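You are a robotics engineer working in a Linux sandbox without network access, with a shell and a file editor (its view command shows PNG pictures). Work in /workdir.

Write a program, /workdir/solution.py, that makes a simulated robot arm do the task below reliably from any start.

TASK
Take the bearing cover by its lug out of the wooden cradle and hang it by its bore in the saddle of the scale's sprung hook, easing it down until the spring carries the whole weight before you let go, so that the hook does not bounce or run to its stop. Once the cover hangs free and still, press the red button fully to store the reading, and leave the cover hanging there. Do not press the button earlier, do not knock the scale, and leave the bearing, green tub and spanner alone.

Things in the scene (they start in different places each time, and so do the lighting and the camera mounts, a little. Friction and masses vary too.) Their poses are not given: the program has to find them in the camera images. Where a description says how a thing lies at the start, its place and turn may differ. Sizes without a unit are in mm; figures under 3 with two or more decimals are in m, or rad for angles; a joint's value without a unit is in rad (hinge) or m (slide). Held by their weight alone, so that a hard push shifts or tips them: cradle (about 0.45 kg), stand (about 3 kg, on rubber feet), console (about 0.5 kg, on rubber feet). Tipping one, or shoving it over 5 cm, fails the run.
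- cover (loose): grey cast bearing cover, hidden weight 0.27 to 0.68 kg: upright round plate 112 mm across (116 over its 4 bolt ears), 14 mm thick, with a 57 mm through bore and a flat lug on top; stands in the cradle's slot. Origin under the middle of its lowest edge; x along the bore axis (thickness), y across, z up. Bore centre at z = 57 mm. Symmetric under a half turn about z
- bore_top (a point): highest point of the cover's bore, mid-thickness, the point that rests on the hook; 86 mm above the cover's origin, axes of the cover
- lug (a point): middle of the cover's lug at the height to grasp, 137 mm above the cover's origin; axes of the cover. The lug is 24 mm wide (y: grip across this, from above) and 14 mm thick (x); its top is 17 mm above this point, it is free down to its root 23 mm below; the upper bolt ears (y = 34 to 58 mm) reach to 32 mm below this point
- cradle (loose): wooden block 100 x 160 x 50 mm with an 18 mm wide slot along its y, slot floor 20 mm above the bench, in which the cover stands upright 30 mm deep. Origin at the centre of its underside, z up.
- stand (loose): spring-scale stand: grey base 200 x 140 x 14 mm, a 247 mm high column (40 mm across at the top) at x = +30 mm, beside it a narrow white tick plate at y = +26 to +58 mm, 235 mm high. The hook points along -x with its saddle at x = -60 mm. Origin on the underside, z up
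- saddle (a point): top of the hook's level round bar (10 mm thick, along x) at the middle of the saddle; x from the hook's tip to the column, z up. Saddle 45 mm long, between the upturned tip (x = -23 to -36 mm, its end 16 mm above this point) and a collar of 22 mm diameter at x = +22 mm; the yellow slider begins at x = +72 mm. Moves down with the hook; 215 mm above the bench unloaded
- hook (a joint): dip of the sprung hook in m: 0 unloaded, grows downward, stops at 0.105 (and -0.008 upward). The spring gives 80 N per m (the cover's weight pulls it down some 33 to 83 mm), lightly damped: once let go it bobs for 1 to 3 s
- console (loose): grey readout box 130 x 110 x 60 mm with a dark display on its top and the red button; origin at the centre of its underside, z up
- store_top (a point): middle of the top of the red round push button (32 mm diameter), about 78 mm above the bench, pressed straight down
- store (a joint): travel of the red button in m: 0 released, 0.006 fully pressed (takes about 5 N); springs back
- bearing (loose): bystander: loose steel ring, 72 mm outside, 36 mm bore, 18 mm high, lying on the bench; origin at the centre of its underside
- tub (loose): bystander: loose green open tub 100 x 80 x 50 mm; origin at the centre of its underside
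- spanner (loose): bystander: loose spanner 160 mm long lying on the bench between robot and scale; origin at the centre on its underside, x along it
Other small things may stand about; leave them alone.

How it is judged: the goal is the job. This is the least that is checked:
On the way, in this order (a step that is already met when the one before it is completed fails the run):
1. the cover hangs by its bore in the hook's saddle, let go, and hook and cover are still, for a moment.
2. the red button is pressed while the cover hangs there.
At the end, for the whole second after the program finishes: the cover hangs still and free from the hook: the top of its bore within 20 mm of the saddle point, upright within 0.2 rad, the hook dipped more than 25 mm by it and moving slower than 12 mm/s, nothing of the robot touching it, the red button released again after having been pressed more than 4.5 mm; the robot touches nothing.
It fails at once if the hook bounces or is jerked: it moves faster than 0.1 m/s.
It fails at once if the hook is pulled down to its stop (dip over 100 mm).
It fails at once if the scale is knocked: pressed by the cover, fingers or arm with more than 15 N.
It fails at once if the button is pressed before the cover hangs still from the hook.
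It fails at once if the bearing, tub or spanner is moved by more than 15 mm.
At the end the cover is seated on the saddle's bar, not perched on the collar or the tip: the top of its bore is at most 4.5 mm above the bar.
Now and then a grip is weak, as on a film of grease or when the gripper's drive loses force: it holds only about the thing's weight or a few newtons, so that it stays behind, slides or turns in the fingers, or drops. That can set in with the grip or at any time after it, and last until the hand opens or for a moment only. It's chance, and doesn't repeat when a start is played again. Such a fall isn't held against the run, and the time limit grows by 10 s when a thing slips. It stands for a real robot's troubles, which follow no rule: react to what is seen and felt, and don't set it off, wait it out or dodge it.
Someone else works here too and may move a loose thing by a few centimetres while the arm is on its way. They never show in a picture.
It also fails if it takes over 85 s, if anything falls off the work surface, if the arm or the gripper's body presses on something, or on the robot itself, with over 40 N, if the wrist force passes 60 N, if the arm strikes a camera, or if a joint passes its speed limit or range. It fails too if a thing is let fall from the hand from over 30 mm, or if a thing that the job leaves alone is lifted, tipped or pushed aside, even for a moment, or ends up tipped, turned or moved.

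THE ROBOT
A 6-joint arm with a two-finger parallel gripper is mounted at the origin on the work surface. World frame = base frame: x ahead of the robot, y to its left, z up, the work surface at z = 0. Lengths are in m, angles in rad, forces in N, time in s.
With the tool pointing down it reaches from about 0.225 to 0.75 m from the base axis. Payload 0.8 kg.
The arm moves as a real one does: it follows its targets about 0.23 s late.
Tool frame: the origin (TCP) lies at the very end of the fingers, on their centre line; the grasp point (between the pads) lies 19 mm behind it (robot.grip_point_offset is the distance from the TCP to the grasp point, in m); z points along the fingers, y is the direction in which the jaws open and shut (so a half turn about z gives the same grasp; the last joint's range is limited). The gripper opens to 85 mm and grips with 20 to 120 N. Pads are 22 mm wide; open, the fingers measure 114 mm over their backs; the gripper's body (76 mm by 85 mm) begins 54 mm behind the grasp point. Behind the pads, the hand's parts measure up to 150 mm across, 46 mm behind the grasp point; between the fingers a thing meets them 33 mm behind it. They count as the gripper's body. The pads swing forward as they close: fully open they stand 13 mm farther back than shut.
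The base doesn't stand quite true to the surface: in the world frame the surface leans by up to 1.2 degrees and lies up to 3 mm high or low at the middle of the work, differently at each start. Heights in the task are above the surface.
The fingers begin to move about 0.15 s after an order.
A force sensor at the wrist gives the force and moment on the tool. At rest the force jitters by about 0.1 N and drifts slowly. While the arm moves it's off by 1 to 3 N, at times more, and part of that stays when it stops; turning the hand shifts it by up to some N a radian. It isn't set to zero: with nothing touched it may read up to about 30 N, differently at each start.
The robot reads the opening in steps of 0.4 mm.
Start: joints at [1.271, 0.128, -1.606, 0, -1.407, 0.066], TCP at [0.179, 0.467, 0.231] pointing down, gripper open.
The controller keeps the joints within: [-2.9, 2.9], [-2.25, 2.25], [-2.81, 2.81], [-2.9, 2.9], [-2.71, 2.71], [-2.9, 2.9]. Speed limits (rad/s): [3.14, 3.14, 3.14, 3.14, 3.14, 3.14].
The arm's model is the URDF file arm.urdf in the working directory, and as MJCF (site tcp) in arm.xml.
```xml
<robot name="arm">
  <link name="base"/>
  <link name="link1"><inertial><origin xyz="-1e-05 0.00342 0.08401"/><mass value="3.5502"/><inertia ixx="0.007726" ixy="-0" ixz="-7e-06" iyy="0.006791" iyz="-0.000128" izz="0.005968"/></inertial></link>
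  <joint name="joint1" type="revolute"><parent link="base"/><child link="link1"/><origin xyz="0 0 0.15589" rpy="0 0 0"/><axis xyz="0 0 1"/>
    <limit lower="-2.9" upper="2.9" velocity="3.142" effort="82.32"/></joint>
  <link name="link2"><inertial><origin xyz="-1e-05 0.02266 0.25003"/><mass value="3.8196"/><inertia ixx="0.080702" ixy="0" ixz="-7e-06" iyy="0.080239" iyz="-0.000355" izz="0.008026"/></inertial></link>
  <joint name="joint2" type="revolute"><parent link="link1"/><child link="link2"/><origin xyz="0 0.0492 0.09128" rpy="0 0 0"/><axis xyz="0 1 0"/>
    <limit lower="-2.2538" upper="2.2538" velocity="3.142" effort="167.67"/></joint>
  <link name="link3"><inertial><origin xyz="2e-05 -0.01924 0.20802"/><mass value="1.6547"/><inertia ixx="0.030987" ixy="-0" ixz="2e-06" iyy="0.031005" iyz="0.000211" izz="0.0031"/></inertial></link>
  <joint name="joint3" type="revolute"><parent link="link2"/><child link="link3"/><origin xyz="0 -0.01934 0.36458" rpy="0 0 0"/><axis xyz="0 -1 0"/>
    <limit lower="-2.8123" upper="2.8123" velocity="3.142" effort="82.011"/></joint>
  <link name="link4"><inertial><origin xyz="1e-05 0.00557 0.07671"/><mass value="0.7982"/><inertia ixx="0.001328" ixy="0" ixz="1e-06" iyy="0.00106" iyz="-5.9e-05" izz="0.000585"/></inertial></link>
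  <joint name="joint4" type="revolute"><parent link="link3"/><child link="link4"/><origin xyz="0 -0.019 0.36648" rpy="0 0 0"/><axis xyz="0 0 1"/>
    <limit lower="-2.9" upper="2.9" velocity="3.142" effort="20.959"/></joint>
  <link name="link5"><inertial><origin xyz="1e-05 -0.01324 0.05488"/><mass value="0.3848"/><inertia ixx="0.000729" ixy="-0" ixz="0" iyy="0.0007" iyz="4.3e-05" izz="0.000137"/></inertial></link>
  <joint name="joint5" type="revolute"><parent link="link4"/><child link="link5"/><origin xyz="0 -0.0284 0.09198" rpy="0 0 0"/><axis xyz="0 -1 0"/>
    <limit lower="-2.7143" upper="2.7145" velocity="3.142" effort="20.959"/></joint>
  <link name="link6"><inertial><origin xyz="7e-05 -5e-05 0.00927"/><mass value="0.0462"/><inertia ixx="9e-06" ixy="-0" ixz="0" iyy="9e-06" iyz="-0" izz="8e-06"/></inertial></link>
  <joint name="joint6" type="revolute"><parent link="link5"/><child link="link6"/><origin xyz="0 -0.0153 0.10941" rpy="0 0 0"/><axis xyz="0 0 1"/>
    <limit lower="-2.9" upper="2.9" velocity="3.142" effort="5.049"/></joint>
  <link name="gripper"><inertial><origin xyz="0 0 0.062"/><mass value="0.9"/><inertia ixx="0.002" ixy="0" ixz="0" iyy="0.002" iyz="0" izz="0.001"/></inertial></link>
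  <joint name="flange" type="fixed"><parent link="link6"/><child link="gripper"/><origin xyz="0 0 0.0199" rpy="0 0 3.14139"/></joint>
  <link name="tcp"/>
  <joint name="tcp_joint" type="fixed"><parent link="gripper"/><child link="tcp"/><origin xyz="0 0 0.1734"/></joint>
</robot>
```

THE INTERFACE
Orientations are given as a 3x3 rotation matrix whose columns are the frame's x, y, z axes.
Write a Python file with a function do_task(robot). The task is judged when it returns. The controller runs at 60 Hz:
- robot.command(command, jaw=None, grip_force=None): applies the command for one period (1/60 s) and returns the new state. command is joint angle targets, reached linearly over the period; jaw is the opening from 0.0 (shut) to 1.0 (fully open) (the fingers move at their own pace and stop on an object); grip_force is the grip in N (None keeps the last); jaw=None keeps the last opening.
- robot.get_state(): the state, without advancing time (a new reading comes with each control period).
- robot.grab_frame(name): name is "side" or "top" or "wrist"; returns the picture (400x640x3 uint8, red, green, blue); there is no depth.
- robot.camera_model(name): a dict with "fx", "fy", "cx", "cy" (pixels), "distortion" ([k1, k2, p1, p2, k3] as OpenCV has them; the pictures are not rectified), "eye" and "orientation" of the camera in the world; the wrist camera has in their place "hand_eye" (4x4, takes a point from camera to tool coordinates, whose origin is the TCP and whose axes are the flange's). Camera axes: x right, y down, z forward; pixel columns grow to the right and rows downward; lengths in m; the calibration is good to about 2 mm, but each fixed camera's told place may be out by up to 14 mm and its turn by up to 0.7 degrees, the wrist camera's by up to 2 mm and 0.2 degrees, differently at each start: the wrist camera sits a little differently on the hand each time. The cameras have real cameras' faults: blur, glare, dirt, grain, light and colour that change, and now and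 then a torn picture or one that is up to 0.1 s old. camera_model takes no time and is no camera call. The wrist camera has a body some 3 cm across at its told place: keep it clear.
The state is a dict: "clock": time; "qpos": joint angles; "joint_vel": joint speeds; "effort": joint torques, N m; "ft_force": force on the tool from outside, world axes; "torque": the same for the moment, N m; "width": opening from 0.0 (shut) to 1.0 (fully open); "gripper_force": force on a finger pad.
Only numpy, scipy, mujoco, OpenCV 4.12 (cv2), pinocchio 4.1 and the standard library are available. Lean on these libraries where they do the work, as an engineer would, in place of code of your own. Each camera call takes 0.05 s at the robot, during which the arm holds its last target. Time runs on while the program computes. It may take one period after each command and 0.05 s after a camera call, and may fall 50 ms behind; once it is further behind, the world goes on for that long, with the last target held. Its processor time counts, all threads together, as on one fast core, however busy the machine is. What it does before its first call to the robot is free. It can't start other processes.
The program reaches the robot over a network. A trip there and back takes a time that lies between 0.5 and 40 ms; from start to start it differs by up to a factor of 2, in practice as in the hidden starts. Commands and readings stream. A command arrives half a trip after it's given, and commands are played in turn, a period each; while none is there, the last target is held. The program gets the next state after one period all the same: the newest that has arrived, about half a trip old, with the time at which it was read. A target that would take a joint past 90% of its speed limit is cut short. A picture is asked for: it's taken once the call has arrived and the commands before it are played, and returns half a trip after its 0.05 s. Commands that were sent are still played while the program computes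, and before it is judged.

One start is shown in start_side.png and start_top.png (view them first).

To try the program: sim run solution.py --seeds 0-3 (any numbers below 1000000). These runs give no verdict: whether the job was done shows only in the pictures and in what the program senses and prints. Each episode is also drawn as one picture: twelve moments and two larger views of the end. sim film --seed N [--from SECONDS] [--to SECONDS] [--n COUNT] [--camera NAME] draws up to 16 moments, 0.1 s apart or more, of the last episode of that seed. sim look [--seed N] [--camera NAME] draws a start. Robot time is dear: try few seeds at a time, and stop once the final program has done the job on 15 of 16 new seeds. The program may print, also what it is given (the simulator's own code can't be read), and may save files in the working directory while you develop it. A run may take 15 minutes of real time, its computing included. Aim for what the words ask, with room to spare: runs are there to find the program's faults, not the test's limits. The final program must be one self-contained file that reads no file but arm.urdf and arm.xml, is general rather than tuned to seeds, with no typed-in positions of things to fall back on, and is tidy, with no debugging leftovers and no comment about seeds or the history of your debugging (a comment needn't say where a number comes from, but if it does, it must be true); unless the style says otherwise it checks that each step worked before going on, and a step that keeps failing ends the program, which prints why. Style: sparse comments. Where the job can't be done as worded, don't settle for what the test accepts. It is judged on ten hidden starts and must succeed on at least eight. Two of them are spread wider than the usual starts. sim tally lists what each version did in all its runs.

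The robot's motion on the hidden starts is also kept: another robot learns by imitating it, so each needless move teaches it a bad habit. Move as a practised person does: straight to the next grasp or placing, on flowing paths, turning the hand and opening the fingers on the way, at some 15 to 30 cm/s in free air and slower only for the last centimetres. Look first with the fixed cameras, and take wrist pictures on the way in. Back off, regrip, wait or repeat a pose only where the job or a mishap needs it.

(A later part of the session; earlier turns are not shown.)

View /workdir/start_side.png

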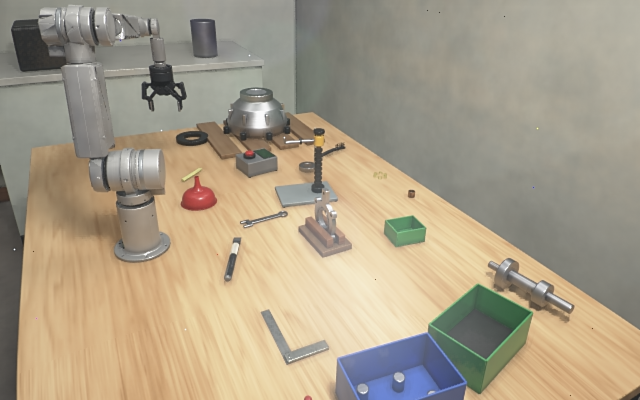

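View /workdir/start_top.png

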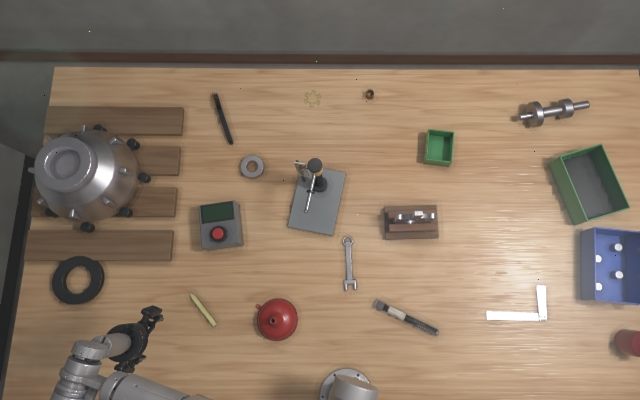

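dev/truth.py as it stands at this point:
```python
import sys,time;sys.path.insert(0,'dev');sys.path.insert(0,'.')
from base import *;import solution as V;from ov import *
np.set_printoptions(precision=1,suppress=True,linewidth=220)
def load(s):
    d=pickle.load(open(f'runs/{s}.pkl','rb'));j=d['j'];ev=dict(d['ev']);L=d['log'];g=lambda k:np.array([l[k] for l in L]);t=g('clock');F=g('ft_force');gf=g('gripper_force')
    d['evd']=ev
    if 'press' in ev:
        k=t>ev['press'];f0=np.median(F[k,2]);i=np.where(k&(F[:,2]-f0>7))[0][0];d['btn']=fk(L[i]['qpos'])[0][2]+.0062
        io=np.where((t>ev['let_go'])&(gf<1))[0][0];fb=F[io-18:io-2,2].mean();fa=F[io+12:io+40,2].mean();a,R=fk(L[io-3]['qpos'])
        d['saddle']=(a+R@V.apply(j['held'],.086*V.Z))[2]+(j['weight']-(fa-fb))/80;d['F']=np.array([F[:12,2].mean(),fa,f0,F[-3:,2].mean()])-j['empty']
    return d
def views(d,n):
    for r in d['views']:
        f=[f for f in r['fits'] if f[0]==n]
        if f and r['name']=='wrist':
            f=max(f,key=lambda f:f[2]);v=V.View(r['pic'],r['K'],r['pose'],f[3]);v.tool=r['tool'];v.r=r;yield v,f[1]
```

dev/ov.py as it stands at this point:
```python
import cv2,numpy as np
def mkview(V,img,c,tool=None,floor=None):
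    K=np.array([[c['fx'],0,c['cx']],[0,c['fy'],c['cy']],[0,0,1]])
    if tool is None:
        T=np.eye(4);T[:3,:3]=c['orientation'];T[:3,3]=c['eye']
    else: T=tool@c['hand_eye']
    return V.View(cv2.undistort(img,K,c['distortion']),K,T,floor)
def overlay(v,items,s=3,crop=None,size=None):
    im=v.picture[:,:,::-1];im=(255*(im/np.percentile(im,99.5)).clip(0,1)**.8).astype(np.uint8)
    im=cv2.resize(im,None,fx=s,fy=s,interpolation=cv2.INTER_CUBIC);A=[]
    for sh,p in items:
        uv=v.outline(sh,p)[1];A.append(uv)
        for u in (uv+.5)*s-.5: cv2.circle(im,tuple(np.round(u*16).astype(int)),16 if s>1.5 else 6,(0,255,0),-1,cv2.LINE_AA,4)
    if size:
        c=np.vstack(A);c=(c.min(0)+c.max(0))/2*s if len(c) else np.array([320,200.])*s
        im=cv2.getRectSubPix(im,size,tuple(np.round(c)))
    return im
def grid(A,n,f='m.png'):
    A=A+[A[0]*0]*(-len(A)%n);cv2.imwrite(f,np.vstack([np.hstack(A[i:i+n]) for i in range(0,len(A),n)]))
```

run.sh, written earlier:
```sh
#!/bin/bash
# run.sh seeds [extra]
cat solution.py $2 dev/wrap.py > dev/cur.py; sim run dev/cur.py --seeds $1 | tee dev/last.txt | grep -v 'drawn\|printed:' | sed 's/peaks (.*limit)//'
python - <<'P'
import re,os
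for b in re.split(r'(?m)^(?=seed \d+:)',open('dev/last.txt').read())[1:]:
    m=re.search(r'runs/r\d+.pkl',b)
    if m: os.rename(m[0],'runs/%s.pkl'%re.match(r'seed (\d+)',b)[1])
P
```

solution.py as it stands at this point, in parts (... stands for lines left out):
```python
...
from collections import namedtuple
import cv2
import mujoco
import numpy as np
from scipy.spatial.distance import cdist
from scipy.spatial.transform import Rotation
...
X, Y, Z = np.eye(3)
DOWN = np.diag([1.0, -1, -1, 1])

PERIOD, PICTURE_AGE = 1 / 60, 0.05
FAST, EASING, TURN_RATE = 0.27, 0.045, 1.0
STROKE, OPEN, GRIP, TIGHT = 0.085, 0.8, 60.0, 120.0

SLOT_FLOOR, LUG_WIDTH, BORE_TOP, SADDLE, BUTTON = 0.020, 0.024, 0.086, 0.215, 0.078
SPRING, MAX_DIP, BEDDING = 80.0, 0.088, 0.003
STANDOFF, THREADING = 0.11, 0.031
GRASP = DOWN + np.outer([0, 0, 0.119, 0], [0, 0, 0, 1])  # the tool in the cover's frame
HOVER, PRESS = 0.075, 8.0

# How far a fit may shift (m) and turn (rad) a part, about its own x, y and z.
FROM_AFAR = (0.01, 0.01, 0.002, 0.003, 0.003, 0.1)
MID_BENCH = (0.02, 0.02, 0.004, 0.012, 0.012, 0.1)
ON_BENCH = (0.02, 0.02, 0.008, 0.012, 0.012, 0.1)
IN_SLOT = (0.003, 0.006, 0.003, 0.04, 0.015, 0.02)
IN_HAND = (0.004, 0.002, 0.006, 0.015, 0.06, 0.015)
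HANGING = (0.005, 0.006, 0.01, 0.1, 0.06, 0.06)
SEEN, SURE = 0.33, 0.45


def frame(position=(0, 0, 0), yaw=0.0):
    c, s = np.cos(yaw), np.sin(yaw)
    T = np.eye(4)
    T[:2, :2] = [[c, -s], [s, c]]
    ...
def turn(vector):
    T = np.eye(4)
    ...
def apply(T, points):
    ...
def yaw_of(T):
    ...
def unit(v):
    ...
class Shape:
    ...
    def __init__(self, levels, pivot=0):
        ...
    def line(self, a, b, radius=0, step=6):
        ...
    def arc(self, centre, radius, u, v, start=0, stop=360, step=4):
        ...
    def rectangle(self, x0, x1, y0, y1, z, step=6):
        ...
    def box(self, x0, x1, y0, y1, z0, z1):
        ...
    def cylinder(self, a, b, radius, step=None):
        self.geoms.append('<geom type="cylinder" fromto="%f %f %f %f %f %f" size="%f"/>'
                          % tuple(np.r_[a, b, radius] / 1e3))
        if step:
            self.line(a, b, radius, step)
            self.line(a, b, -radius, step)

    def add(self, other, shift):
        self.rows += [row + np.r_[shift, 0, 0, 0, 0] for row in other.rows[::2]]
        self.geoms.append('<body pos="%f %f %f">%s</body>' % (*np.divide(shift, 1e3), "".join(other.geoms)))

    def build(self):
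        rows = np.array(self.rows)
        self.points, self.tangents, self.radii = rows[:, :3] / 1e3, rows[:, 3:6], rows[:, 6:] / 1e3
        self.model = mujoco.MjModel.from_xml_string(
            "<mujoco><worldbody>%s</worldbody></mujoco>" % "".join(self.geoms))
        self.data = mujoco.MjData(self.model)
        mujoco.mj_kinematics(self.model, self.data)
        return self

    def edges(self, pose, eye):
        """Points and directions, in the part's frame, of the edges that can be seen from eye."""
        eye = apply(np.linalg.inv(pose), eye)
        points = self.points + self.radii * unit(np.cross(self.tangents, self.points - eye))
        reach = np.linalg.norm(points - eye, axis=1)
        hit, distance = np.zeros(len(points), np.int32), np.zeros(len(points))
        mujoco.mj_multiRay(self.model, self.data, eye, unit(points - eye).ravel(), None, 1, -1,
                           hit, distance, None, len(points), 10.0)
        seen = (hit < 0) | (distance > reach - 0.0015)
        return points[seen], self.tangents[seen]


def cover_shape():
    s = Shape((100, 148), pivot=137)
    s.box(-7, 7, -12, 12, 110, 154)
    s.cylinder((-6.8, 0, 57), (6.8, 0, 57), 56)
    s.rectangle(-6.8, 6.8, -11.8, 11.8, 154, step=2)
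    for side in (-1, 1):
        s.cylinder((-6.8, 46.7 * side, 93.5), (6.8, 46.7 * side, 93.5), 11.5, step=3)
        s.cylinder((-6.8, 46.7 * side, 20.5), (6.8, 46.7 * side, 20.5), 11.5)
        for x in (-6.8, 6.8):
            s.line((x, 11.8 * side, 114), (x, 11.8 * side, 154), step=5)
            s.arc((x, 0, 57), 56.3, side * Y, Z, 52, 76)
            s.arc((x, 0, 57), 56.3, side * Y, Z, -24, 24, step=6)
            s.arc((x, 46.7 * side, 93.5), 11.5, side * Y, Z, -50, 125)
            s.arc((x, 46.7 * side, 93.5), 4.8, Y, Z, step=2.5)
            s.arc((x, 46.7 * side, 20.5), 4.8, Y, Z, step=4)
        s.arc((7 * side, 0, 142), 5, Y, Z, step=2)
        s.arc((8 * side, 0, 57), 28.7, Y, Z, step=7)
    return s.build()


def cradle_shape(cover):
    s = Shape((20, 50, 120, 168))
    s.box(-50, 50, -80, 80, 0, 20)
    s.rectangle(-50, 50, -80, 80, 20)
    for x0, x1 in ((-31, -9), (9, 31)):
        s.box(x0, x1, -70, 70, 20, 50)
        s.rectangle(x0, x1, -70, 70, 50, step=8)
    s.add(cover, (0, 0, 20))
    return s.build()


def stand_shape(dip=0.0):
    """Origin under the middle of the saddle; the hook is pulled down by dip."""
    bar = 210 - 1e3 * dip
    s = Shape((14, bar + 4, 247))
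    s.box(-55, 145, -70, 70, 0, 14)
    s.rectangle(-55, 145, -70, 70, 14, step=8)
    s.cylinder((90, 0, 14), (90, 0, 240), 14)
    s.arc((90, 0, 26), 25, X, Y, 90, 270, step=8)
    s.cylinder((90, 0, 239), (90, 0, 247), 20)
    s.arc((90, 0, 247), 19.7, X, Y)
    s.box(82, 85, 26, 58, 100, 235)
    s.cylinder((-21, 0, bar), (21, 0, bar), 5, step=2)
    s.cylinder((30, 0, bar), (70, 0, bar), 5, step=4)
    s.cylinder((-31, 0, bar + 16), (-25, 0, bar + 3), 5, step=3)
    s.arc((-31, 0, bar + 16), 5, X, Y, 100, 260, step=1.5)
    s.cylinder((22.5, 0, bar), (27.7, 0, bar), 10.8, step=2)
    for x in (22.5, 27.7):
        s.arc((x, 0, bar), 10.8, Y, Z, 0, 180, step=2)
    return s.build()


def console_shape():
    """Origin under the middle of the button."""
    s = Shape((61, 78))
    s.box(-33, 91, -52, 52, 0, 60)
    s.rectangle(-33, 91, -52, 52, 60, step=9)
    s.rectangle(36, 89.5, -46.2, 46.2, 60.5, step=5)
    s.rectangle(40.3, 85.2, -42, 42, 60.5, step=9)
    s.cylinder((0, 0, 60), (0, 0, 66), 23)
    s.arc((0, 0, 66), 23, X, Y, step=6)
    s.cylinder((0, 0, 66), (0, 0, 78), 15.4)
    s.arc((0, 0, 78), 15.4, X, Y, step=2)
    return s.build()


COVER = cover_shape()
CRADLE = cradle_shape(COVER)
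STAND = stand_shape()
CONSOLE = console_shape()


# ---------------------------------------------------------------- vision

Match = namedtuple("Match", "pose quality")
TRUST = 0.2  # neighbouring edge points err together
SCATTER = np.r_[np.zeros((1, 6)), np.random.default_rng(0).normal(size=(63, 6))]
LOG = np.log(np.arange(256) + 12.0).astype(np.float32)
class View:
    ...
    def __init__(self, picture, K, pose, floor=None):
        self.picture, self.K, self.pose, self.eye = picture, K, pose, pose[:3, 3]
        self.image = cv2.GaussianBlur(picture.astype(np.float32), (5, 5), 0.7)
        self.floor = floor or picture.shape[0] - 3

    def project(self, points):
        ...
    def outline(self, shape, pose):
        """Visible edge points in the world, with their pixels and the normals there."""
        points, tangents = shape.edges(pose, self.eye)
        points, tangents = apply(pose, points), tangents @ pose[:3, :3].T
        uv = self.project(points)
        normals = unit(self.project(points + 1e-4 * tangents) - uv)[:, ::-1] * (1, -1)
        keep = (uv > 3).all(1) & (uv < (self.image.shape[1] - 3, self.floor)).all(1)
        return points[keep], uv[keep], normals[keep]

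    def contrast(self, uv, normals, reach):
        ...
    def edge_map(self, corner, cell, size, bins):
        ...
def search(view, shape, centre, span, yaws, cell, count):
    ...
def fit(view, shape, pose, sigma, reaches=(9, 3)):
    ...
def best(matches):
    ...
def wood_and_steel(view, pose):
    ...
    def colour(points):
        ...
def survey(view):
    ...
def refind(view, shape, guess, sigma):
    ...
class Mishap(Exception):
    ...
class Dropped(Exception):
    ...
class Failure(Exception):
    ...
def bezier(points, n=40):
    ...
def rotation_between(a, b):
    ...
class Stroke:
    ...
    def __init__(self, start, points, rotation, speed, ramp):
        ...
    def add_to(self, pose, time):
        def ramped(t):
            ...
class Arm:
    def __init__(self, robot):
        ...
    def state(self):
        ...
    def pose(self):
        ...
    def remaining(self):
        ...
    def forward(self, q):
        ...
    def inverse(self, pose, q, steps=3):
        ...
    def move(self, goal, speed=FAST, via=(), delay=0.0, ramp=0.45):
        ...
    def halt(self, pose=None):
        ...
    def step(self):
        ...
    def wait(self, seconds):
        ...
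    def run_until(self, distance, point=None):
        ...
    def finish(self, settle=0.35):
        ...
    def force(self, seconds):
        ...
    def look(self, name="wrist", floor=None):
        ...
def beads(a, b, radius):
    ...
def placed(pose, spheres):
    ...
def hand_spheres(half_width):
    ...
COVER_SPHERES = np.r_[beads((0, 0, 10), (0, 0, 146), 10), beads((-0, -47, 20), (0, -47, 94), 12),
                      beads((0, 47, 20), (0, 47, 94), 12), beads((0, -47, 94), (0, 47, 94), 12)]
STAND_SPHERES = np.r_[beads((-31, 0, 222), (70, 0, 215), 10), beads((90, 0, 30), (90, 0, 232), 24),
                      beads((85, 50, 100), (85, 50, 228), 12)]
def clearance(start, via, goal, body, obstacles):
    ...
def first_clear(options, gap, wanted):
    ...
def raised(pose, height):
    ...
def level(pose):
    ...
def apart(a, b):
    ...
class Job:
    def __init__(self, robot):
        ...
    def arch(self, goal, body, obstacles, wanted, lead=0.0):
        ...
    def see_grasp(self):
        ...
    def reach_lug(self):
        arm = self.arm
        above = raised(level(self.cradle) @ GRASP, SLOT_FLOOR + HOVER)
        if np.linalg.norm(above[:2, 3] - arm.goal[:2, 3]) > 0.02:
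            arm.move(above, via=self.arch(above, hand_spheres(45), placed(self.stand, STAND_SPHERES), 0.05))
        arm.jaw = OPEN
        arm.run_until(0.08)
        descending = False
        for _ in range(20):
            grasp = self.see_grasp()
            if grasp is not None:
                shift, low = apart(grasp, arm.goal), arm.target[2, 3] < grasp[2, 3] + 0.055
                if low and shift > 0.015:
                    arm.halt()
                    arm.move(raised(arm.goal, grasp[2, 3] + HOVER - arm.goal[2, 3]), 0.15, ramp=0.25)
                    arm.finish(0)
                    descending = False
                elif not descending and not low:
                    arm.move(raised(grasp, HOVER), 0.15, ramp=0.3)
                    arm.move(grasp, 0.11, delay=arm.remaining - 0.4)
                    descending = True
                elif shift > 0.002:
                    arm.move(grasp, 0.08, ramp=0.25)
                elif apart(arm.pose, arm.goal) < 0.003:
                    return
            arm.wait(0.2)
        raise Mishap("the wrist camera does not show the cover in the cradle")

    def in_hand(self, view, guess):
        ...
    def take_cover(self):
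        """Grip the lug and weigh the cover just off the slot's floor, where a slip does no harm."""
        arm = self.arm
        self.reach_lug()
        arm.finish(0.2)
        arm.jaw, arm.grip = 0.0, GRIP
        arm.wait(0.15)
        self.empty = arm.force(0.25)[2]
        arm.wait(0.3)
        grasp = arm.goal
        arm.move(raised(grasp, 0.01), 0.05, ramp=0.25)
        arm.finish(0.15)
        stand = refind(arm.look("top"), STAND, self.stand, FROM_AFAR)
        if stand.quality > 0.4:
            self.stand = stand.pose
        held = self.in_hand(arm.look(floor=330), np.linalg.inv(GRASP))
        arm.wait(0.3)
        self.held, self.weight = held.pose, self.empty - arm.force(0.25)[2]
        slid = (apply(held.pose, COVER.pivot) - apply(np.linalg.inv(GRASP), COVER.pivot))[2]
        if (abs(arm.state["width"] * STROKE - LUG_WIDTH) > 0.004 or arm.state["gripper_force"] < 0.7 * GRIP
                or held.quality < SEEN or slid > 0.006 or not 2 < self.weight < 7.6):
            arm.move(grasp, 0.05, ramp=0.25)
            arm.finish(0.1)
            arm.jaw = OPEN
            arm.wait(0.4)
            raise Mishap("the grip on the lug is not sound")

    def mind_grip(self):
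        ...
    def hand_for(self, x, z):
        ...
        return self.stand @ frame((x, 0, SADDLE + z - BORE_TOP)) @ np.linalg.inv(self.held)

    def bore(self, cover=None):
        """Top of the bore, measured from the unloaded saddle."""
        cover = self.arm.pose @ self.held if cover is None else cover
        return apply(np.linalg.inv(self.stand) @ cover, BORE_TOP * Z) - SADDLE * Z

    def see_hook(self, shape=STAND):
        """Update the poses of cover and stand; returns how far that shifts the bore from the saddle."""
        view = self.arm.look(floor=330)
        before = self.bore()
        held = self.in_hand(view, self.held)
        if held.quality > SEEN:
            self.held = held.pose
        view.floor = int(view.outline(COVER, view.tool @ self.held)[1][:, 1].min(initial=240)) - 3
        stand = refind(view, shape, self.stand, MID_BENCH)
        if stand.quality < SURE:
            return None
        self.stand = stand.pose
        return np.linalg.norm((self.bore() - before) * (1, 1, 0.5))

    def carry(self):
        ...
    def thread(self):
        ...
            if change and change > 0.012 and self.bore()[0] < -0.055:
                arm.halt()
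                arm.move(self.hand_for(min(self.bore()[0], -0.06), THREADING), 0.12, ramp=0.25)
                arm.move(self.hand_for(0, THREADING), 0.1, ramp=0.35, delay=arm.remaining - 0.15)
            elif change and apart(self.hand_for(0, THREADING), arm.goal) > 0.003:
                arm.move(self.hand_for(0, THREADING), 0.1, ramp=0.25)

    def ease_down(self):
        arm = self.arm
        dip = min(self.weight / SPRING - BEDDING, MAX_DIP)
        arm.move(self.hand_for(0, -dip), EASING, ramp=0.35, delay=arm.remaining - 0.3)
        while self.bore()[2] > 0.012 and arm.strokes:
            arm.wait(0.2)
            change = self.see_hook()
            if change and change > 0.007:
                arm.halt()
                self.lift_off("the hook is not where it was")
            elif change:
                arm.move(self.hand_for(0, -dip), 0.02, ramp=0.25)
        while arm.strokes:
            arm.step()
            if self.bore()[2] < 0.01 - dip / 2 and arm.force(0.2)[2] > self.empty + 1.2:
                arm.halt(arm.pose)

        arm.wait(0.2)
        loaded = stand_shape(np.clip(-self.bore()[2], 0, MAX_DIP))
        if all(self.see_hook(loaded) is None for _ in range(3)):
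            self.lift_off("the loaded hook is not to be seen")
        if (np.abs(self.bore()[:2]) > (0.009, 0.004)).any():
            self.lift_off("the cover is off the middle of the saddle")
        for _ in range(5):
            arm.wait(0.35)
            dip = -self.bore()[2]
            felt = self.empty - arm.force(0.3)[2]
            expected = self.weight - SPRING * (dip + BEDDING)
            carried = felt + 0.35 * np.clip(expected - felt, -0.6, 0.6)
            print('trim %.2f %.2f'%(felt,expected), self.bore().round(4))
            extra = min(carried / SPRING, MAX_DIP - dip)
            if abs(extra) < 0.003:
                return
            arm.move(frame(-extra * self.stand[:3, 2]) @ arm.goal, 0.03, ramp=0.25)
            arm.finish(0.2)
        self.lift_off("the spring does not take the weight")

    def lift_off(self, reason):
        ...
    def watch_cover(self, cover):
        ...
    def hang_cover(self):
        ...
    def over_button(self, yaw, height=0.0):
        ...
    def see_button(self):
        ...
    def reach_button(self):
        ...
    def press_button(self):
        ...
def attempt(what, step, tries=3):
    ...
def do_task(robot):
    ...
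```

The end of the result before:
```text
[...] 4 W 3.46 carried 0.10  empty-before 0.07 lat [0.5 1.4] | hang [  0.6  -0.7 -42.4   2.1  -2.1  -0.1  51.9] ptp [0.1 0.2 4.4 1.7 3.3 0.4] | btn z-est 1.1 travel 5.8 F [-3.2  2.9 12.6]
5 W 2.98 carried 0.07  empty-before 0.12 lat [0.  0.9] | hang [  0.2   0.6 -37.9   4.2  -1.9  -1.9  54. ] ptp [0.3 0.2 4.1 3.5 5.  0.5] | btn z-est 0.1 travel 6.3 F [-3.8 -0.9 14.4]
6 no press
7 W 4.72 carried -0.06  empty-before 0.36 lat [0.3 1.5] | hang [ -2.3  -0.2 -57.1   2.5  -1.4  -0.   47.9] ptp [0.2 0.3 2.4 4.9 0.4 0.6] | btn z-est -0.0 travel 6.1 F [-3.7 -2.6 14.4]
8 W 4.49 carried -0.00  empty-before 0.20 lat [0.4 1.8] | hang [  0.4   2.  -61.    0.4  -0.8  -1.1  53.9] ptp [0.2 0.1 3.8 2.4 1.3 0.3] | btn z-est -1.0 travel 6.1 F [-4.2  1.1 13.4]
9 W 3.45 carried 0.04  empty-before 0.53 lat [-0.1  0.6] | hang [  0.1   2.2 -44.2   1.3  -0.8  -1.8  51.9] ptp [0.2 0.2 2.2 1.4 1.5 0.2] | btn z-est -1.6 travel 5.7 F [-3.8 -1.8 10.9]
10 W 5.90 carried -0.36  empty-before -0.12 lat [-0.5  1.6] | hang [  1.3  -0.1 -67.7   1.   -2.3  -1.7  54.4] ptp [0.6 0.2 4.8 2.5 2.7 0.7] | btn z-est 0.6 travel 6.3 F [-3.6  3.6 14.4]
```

```bash
cd /workdir; cat > dev/c7.py <<'E'
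from truth import *
A=[]
for s in map(int,sys.argv[1:]):
    d=pickle.load(open(f'runs/{s}.pkl','rb'));print(s,'stand',[round(max(f[2] for f in v.r['fits'] if f[0]=='STAND'),2) for v,p in views(d,'STAND')],'loaded',[round(max(f[2] for f in v.r['fits'] if f[0]=='LOADED'),2) for v,p in views(d,'LOADED')])
    v,p=next(views(d,'LOADED'));c=[f for f in v.r['fits'] if f[0]=='COVER'][-1][1];dip=.215-V.apply(np.linalg.inv(p)@c,.086*V.Z)[2]
    A.append(overlay(v,[(V.stand_shape(dip),p)],2)[:560,440:1000])
grid(A,4)
E
python dev/c7.py 3 4 5 6 7 8 9 10
```

View /workdir/m.png

```text
3 stand [0.5, 0.65, 0.66, 0.64, 0.68, 0.68, 0.64, 0.69, 0.64, 0.59, 0.59] loaded [0.6]
4 stand [0.56, 0.62, 0.68, 0.7, 0.63, 0.75, 0.69, 0.62, 0.64, 0.58, 0.61] loaded [0.6]
5 stand [0.54, 0.51, 0.61, 0.6, 0.67, 0.72, 0.64, 0.64, 0.6, 0.57, 0.63] loaded [0.56]
6 stand [0.47, 0.54, 0.44, 0.46, 0.59, 0.63, 0.58, 0.51, 0.5, 0.53, 0.5] loaded [0.4, 0.39, 0.43, 0.42, 0.4, 0.4, 0.39, 0.39, 0.37]
7 stand [0.49, 0.56, 0.74, 0.68, 0.62, 0.66, 0.72, 0.66, 0.59, 0.64, 0.63] loaded [0.43, 0.43, 0.44, 0.46]
8 stand [0.42, 0.42, 0.41, 0.57, 0.6, 0.59, 0.53, 0.55, 0.58, 0.58, 0.56, 0.56, 0.6] loaded [0.46]
9 stand [0.42, 0.52, 0.57, 0.56, 0.6, 0.59, 0.55, 0.55, 0.55, 0.53, 0.56, 0.54] loaded [0.46]
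10 stand [0.62, 0.49, 0.62, 0.63, 0.7, 0.69, 0.63, 0.59, 0.64, 0.64, 0.55] loaded [0.52]
```

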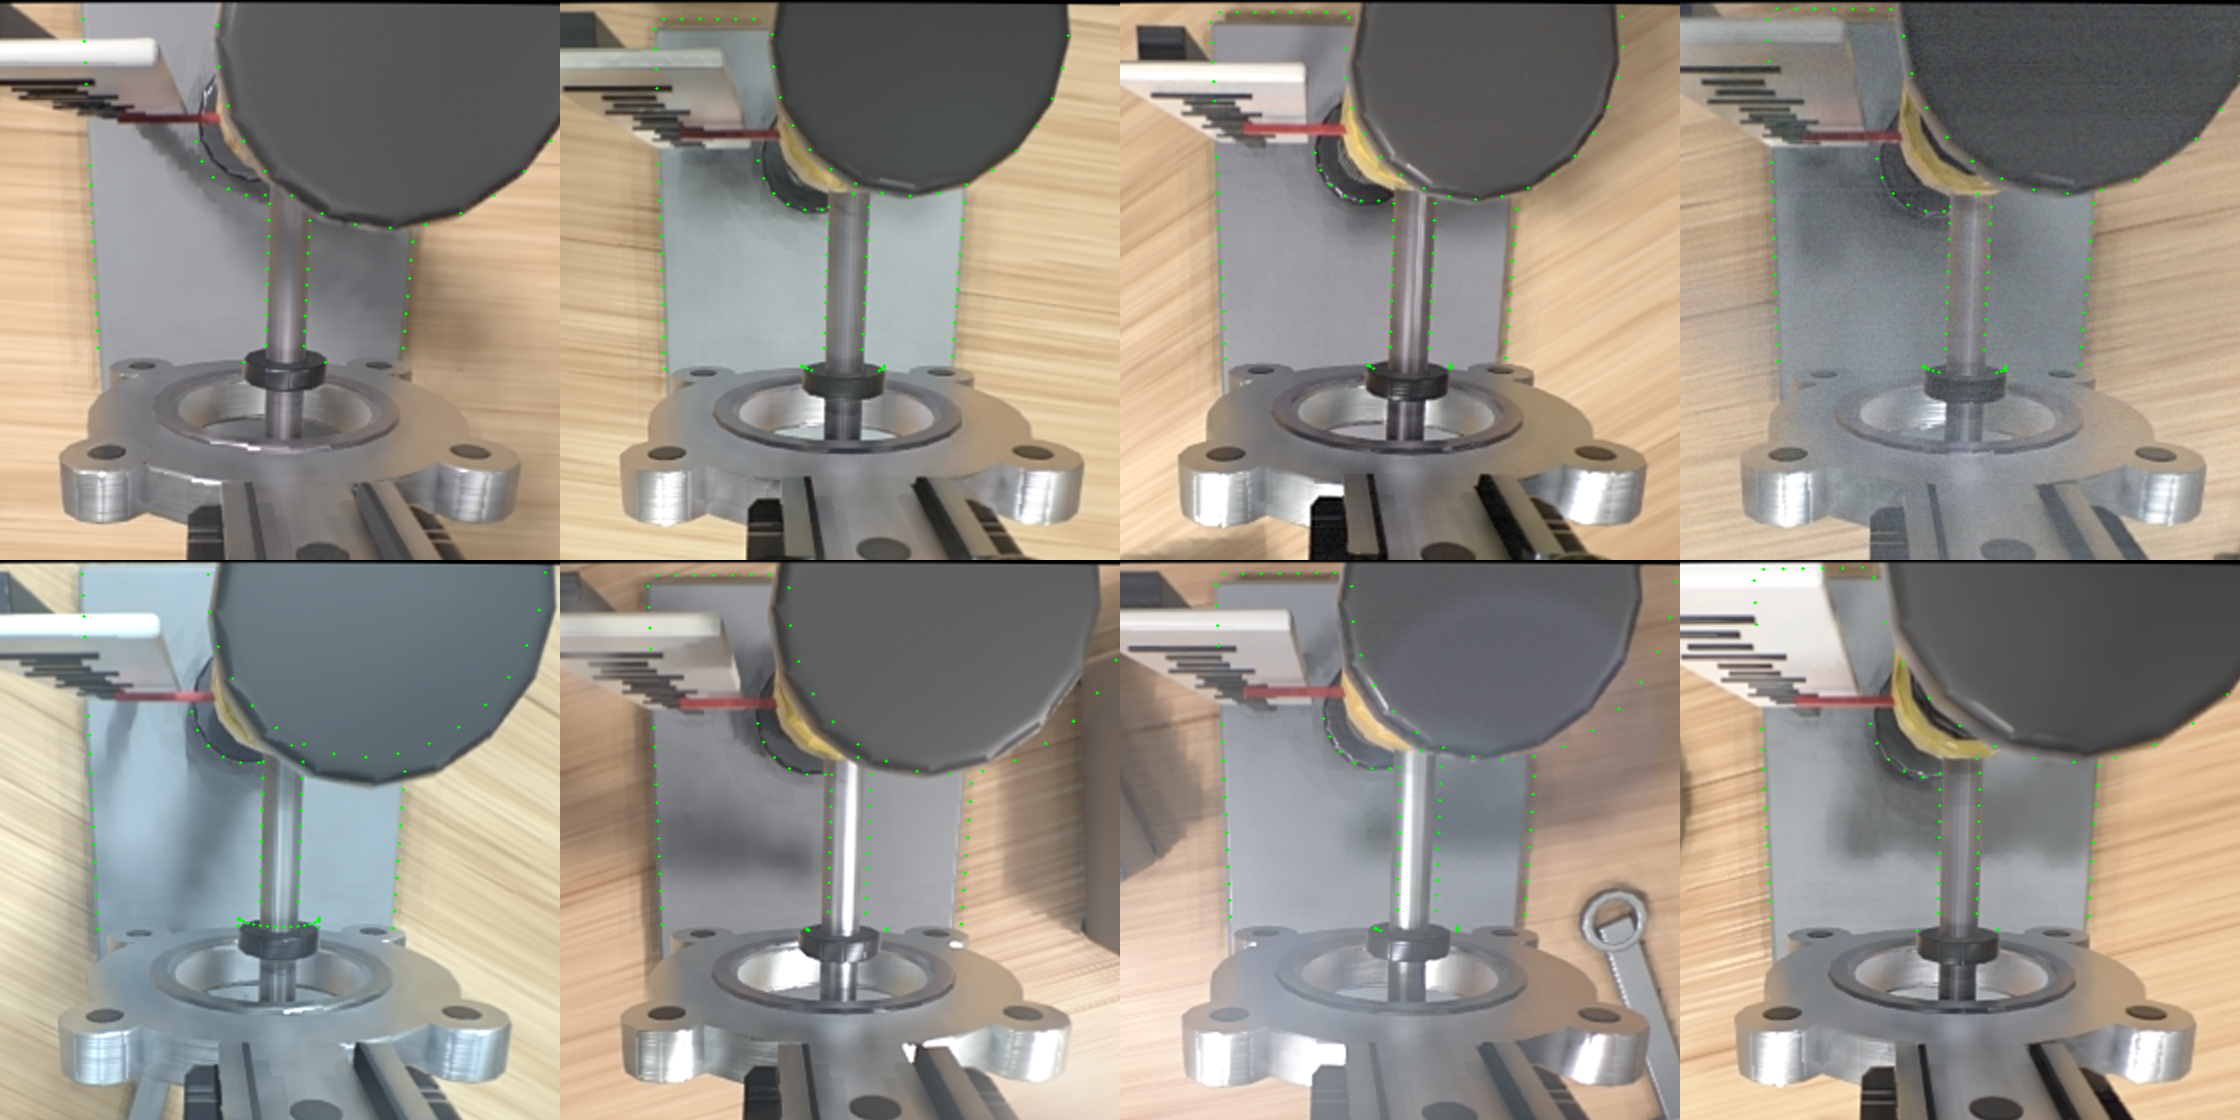

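```bash
cd /workdir; cat > dev/w.py <<'E'
from truth import *
import os
np.set_printoptions(precision=2,suppress=True)
R=[]
for s in sys.argv[1:]:
    if not os.path.exists(f'runs/{s}.pkl'):continue
    d=pickle.load(open(f'runs/{s}.pkl','rb'));j=d['j'];ev=dict(d['ev']);L=d['log'];g=lambda k:np.array([l[k] for l in L]);t=g('clock');F=g('ft_force')[:,2];gf=g('gripper_force')
    if 'reach_button' not in ev:continue
    ed=[e[1] for e in d['ev'] if e[0]=='ease_down'][0]
    io=np.where((t>ev['watch_cover']-.4)&(gf<1))[0][0];fb=F[io-18:io-2].mean();fa=F[io+12:io+40].mean()
    m=lambda a,b:F[(t>a)&(t<b)].mean();e=j['empty']
    H=[V.apply(f[1],.086*V.Z)[2] for r in d['views'] if ev['watch_cover']<r['t']<ev['reach_button'] for f in r['fits'][-1:]]
    zs=[V.apply(p,.215*V.Z)[2] for v,p in views(d,'STAND')]
    hang=80*(np.median(zs[-4:])-np.mean(H[-5:]))
    tc=ev['carry'];tj=t[np.where((t<tc)&(g('jaw')>0))[0][-1]]
    r=[m(0,.55)-fa,m(tj-1.2,tj-.3)-fa,e-fa, fa-(e-j['weight'])-hang,fa-m(tc+.3,ev['thread'])-hang,fa-m(ev['thread'],ed+.8)-hang,fa-m(ed+.1,ed+.9)-hang];R.append(r);print(s,'%.2f'%hang,np.array(r))
print('start approach empty | lift carry thread precontact');print(np.mean(R,0),np.std(R,0));print(np.corrcoef(np.array(R).T))
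E
python dev/w.py 3 4 5 6 7 8 9 10
```

```text
3 5.39 [ 0.36  0.   -0.09 -0.21 -0.21 -0.1   0.08]
4 3.55 [ 0.    0.06 -0.02 -0.07 -0.08 -0.32 -0.71]
5 3.19 [-0.08  0.13  0.05 -0.26 -0.31 -0.73 -0.6 ]
7 4.48 [ 0.06 -0.01  0.42 -0.18  0.25  0.26 -0.04]
8 4.25 [ 0.13  0.05  0.21  0.03  0.14 -0.13  0.03]
9 2.92 [ 0.56  0.49  0.49  0.05  0.12 -0.27 -0.32]
10 5.35 [ 0.11 -0.18  0.24  0.32  0.49 -0.05 -0.26]
start approach empty | lift carry thread precontact
[ 0.16  0.08  0.18 -0.05  0.06 -0.19 -0.26] [0.21 0.19 0.2  0.18 0.26 0.28 0.28]
[[ 1.    0.6   0.35  0.2   0.1   0.21  0.4 ]
 [ 0.6   1.    0.39 -0.19 -0.3  -0.38 -0.24]
 [ 0.35  0.39  1.    0.37  0.66  0.42  0.2 ]
 [ 0.2  -0.19  0.37  1.    0.82  0.26  0.04]
 [ 0.1  -0.3   0.66  0.82  1.    0.67  0.3 ]
 [ 0.21 -0.38  0.42  0.26  0.67  1.    0.7 ]
 [ 0.4  -0.24  0.2   0.04  0.3   0.7   1.  ]]
```

```bash
cd /workdir; python - <<'E'
s=open('solution.py').read()
a=s.index('    def edges(self');b=s.index('def cover_shape')
s=s[:a]+'''    def clear_view(self, eye, points):
        """Which points, given like eye in the part's frame, the part does not hide."""
        hit, distance = np.zeros(len(points), np.int32), np.zeros(len(points))
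        mujoco.mj_multiRay(self.model, self.data, eye, unit(points - eye).ravel(), None, 1, -1,
                           hit, distance, None, len(points), 10.0)
        return (hit < 0) | (distance > np.linalg.norm(points - eye, axis=1) - 0.0015)

    def edges(self, pose, eye):
        """Points and directions, in the part's frame, of the edges that can be seen from eye."""
        eye = apply(np.linalg.inv(pose), eye)
        points = self.points + self.radii * unit(np.cross(self.tangents, self.points - eye))
        seen = self.clear_view(eye, points)
        return points[seen], self.tangents[seen]


'''+s[b:]
a=s.index('def stand_shape');b=s.index('def console_shape')
s=s[:a]+'''def hook_shape():
    """Origin at the saddle."""
    s = Shape(())
    s.cylinder((-21, 0, -5), (21, 0, -5), 5, step=2.5)
    s.cylinder((30, 0, -5), (70, 0, -5), 5, step=4)
    s.cylinder((-31, 0, 11), (-25, 0, -2), 5, step=3)
    s.arc((-31, 0, 11), 5, X, Y, 100, 260, step=1.5)
    s.cylinder((22.5, 0, -5), (27.7, 0, -5), 10.8, step=0.8)
    for x in (22.5, 27.7):
        s.arc((x, 0, -5), 10.8, Y, Z, 0, 180, step=2)
    return s.build()


def stand_shape(hook):
    """Origin under the saddle."""
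    s = Shape((14, 214, 247))
    s.box(-55, 145, -70, 70, 0, 14)
    s.rectangle(-55, 145, -70, 70, 14, step=8)
    s.cylinder((90, 0, 14), (90, 0, 240), 14)
    s.arc((90, 0, 26), 25, X, Y, 90, 270, step=8)
    s.cylinder((90, 0, 239), (90, 0, 247), 20)
    s.arc((90, 0, 247), 19.7, X, Y, step=3)
    s.box(82, 85, 26, 58, 100, 235)
    s.add(hook, (0, 0, 215))
    return s.build()


'''+s[b:]
s=s.replace('''    def add(self, other, shift):
        self.rows += [row + np.r_[shift, 0, 0, 0, 0] for row in other.rows[::2]]''','''    def add(self, other, shift, every=1):
        self.rows += [row + np.r_[shift, 0, 0, 0, 0] for row in other.rows[::every]]''').replace('s.add(cover, (0, 0, 20))','s.add(cover, (0, 0, 20), every=2)')
s=s.replace('STAND = stand_shape()','HOOK = hook_shape()\nSTAND = stand_shape(HOOK)')
s=s.replace('''        self.floor = floor or picture.shape[0] - 3
''','''        self.floor = floor or picture.shape[0] - 3
        self.tool = self.cover = None
''').replace('''        return points[keep], uv[keep], normals[keep]''','''        if self.cover is not None:
            local = np.linalg.inv(self.cover)
            keep &= COVER.clear_view(apply(local, self.eye), apply(local, points))
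        return points[keep], uv[keep], normals[keep]''')
a=s.index('    def see_hook');b=s.index('        if stand.quality < SURE')
s=s[:a]+'''    def look_past_cover(self):
        view = self.arm.look(floor=330)
        held = self.in_hand(view, self.held)
        if held.quality > SEEN:
            self.held = held.pose
        view.floor, view.cover = 240, view.tool @ self.held
        return view

    def see_hook(self):
        """Update the poses of cover and stand; returns how far that shifts the bore from the saddle."""
        held, view = self.held, self.look_past_cover()
        before = self.bore(view.tool @ held)
        stand = refind(view, STAND, self.stand, MID_BENCH)
'''+s[b:]
s=s.replace("np.linalg.norm((self.bore() - before) * (1, 1, 0.5))","np.linalg.norm((self.bore(view.cover) - before) * (1, 1, 0.5))")
a=s.index("        loaded = stand_shape(");b=s.index("        for _ in range(5):\n            arm.wait(0.35)")
s=s[:a]+'''        if not any(self.seated() for _ in range(3)):
            self.lift_off("the cover is not in the middle of the saddle")
'''+s[b:]
s=s.replace('''    def ease_down(self):''','''    def seated(self):
        view = self.look_past_cover()
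        saddle = frame(apply(view.cover, BORE_TOP * Z), yaw_of(self.stand))
        hook = best(fit(view, HOOK, saddle @ frame(x * X), ON_BAR) for x in (-0.008, 0, 0.008))
        offset = np.abs((np.linalg.inv(hook.pose) @ saddle)[:2, 3])
        return hook.quality > SEEN and (offset < (0.009, 0.004)).all()

    def ease_down(self):''').replace('HANGING = ','ON_BAR = (0.008, 0.004, 0.002, 0.005, 0.01, 0.02)\nHANGING = ').replace('SEEN, SURE = 0.33, 0.45','SEEN, SURE = 0.33, 0.42')
s=s.replace("self.empty = arm.force(0.25)[2]","self.empty = (arm.force(0.25)[2] + arm.force(4.0)[2]) / 2 - ZERO_SHIFT").replace("felt + 0.35 * np","felt + 0.2 * np").replace("BEDDING = 80.0, 0.088, 0.003","BEDDING, ZERO_SHIFT = 80.0, 0.088, 0.001, 0.13")
s=s.replace("        arm.wait(0.3)\n        self.held, self.weight = held.pose, self.empty - arm.force(0.25)[2]","        arm.wait(0.2)\n        self.held, self.weight = held.pose, self.empty - arm.force(0.2)[2]")
open('solution.py','w').write(s)
E
cat > dev/drop0.py <<'E'

_mg=Job.mind_grip
def _m(s):
    if not hasattr(s,'t0'):
        s.t0=s.arm.state['clock']+np.random.default_rng().uniform(.3,2.8);print('drop after',s.t0-s.arm.state['clock'])
    if s.arm.state['clock']>s.t0:
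        a=s.arm;a.watch=None;a.jaw=.4;a.wait(.3);a.halt();a.jaw=OPEN;a.wait(.5);a.look();a.move(frame((*a.goal[:2,3]*.85,.34),yaw_of(a.goal))@DOWN);a.finish(.6);a.look();a.look('top');raise Failure('x')
Job.mind_grip=_m
E
dev/run.sh 11-18 dev/drop0.py | grep -v 'Stopped\|runs/'; python - <<'E'
import sys;sys.path.insert(0,'dev')
import pickle,numpy as np;from ov import *
A=[]
for s in range(11,19):
    try:d=pickle.load(open(f'runs/{s}.pkl','rb'))
    except:continue
    A+=[d['views'][-2]['pic'][:,70:570,::-1],cv2.resize(d['views'][-1]['pic'][60:330,150:520,::-1],(500,400))]
grid(A,4)
E
```

View /workdir/m.png

```text
seed 11: ran (1.92 s, 0.43 s of it while the program computed)
  : {'wrist_N': 0.02, 'joint_speed': 0.0}
    finding the parts: the top camera does not show the cradle
    finding the parts: the top camera does not show the cradle
    finding the parts: the top camera does not show the cradle
seed 12: ran (9.95 s, 0.33 s of it while the program computed)
  : {'wrist_N': 3.88, 'joint_speed': 0.2}
    drop after 0.9962365348599791
seed 13: ran (10.09 s, 0.23 s of it while the program computed)
  : {'wrist_N': 5.88, 'joint_speed': 0.23}
    drop after 2.11163765343938
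seed 14: ran (12.02 s, 0.17 s of it while the program computed)
  : {'wrist_N': 3.44, 'joint_speed': 0.25}
    drop after 2.2212629351768856
seed 15: ran (11.92 s, 0.22 s of it while the program computed)
  : {'wrist_N': 6.62, 'joint_speed': 0.2}
    drop after 2.2342764147349703
seed 16: ran (11.58 s, 0.16 s of it while the program computed)
  : {'wrist_N': 5.71, 'joint_speed': 0.32}
    drop after 1.8110367581707552
seed 17: ran (9.87 s, 0.17 s of it while the program computed)
  : {'wrist_N': 6.91, 'joint_speed': 0.22}
    drop after 1.0127252171468184
seed 18: ran (11.07 s, 0.23 s of it while the program computed)
  : {'wrist_N': 5.61, 'joint_speed': 0.25}
    drop after 0.5093706348315443
8 run
```

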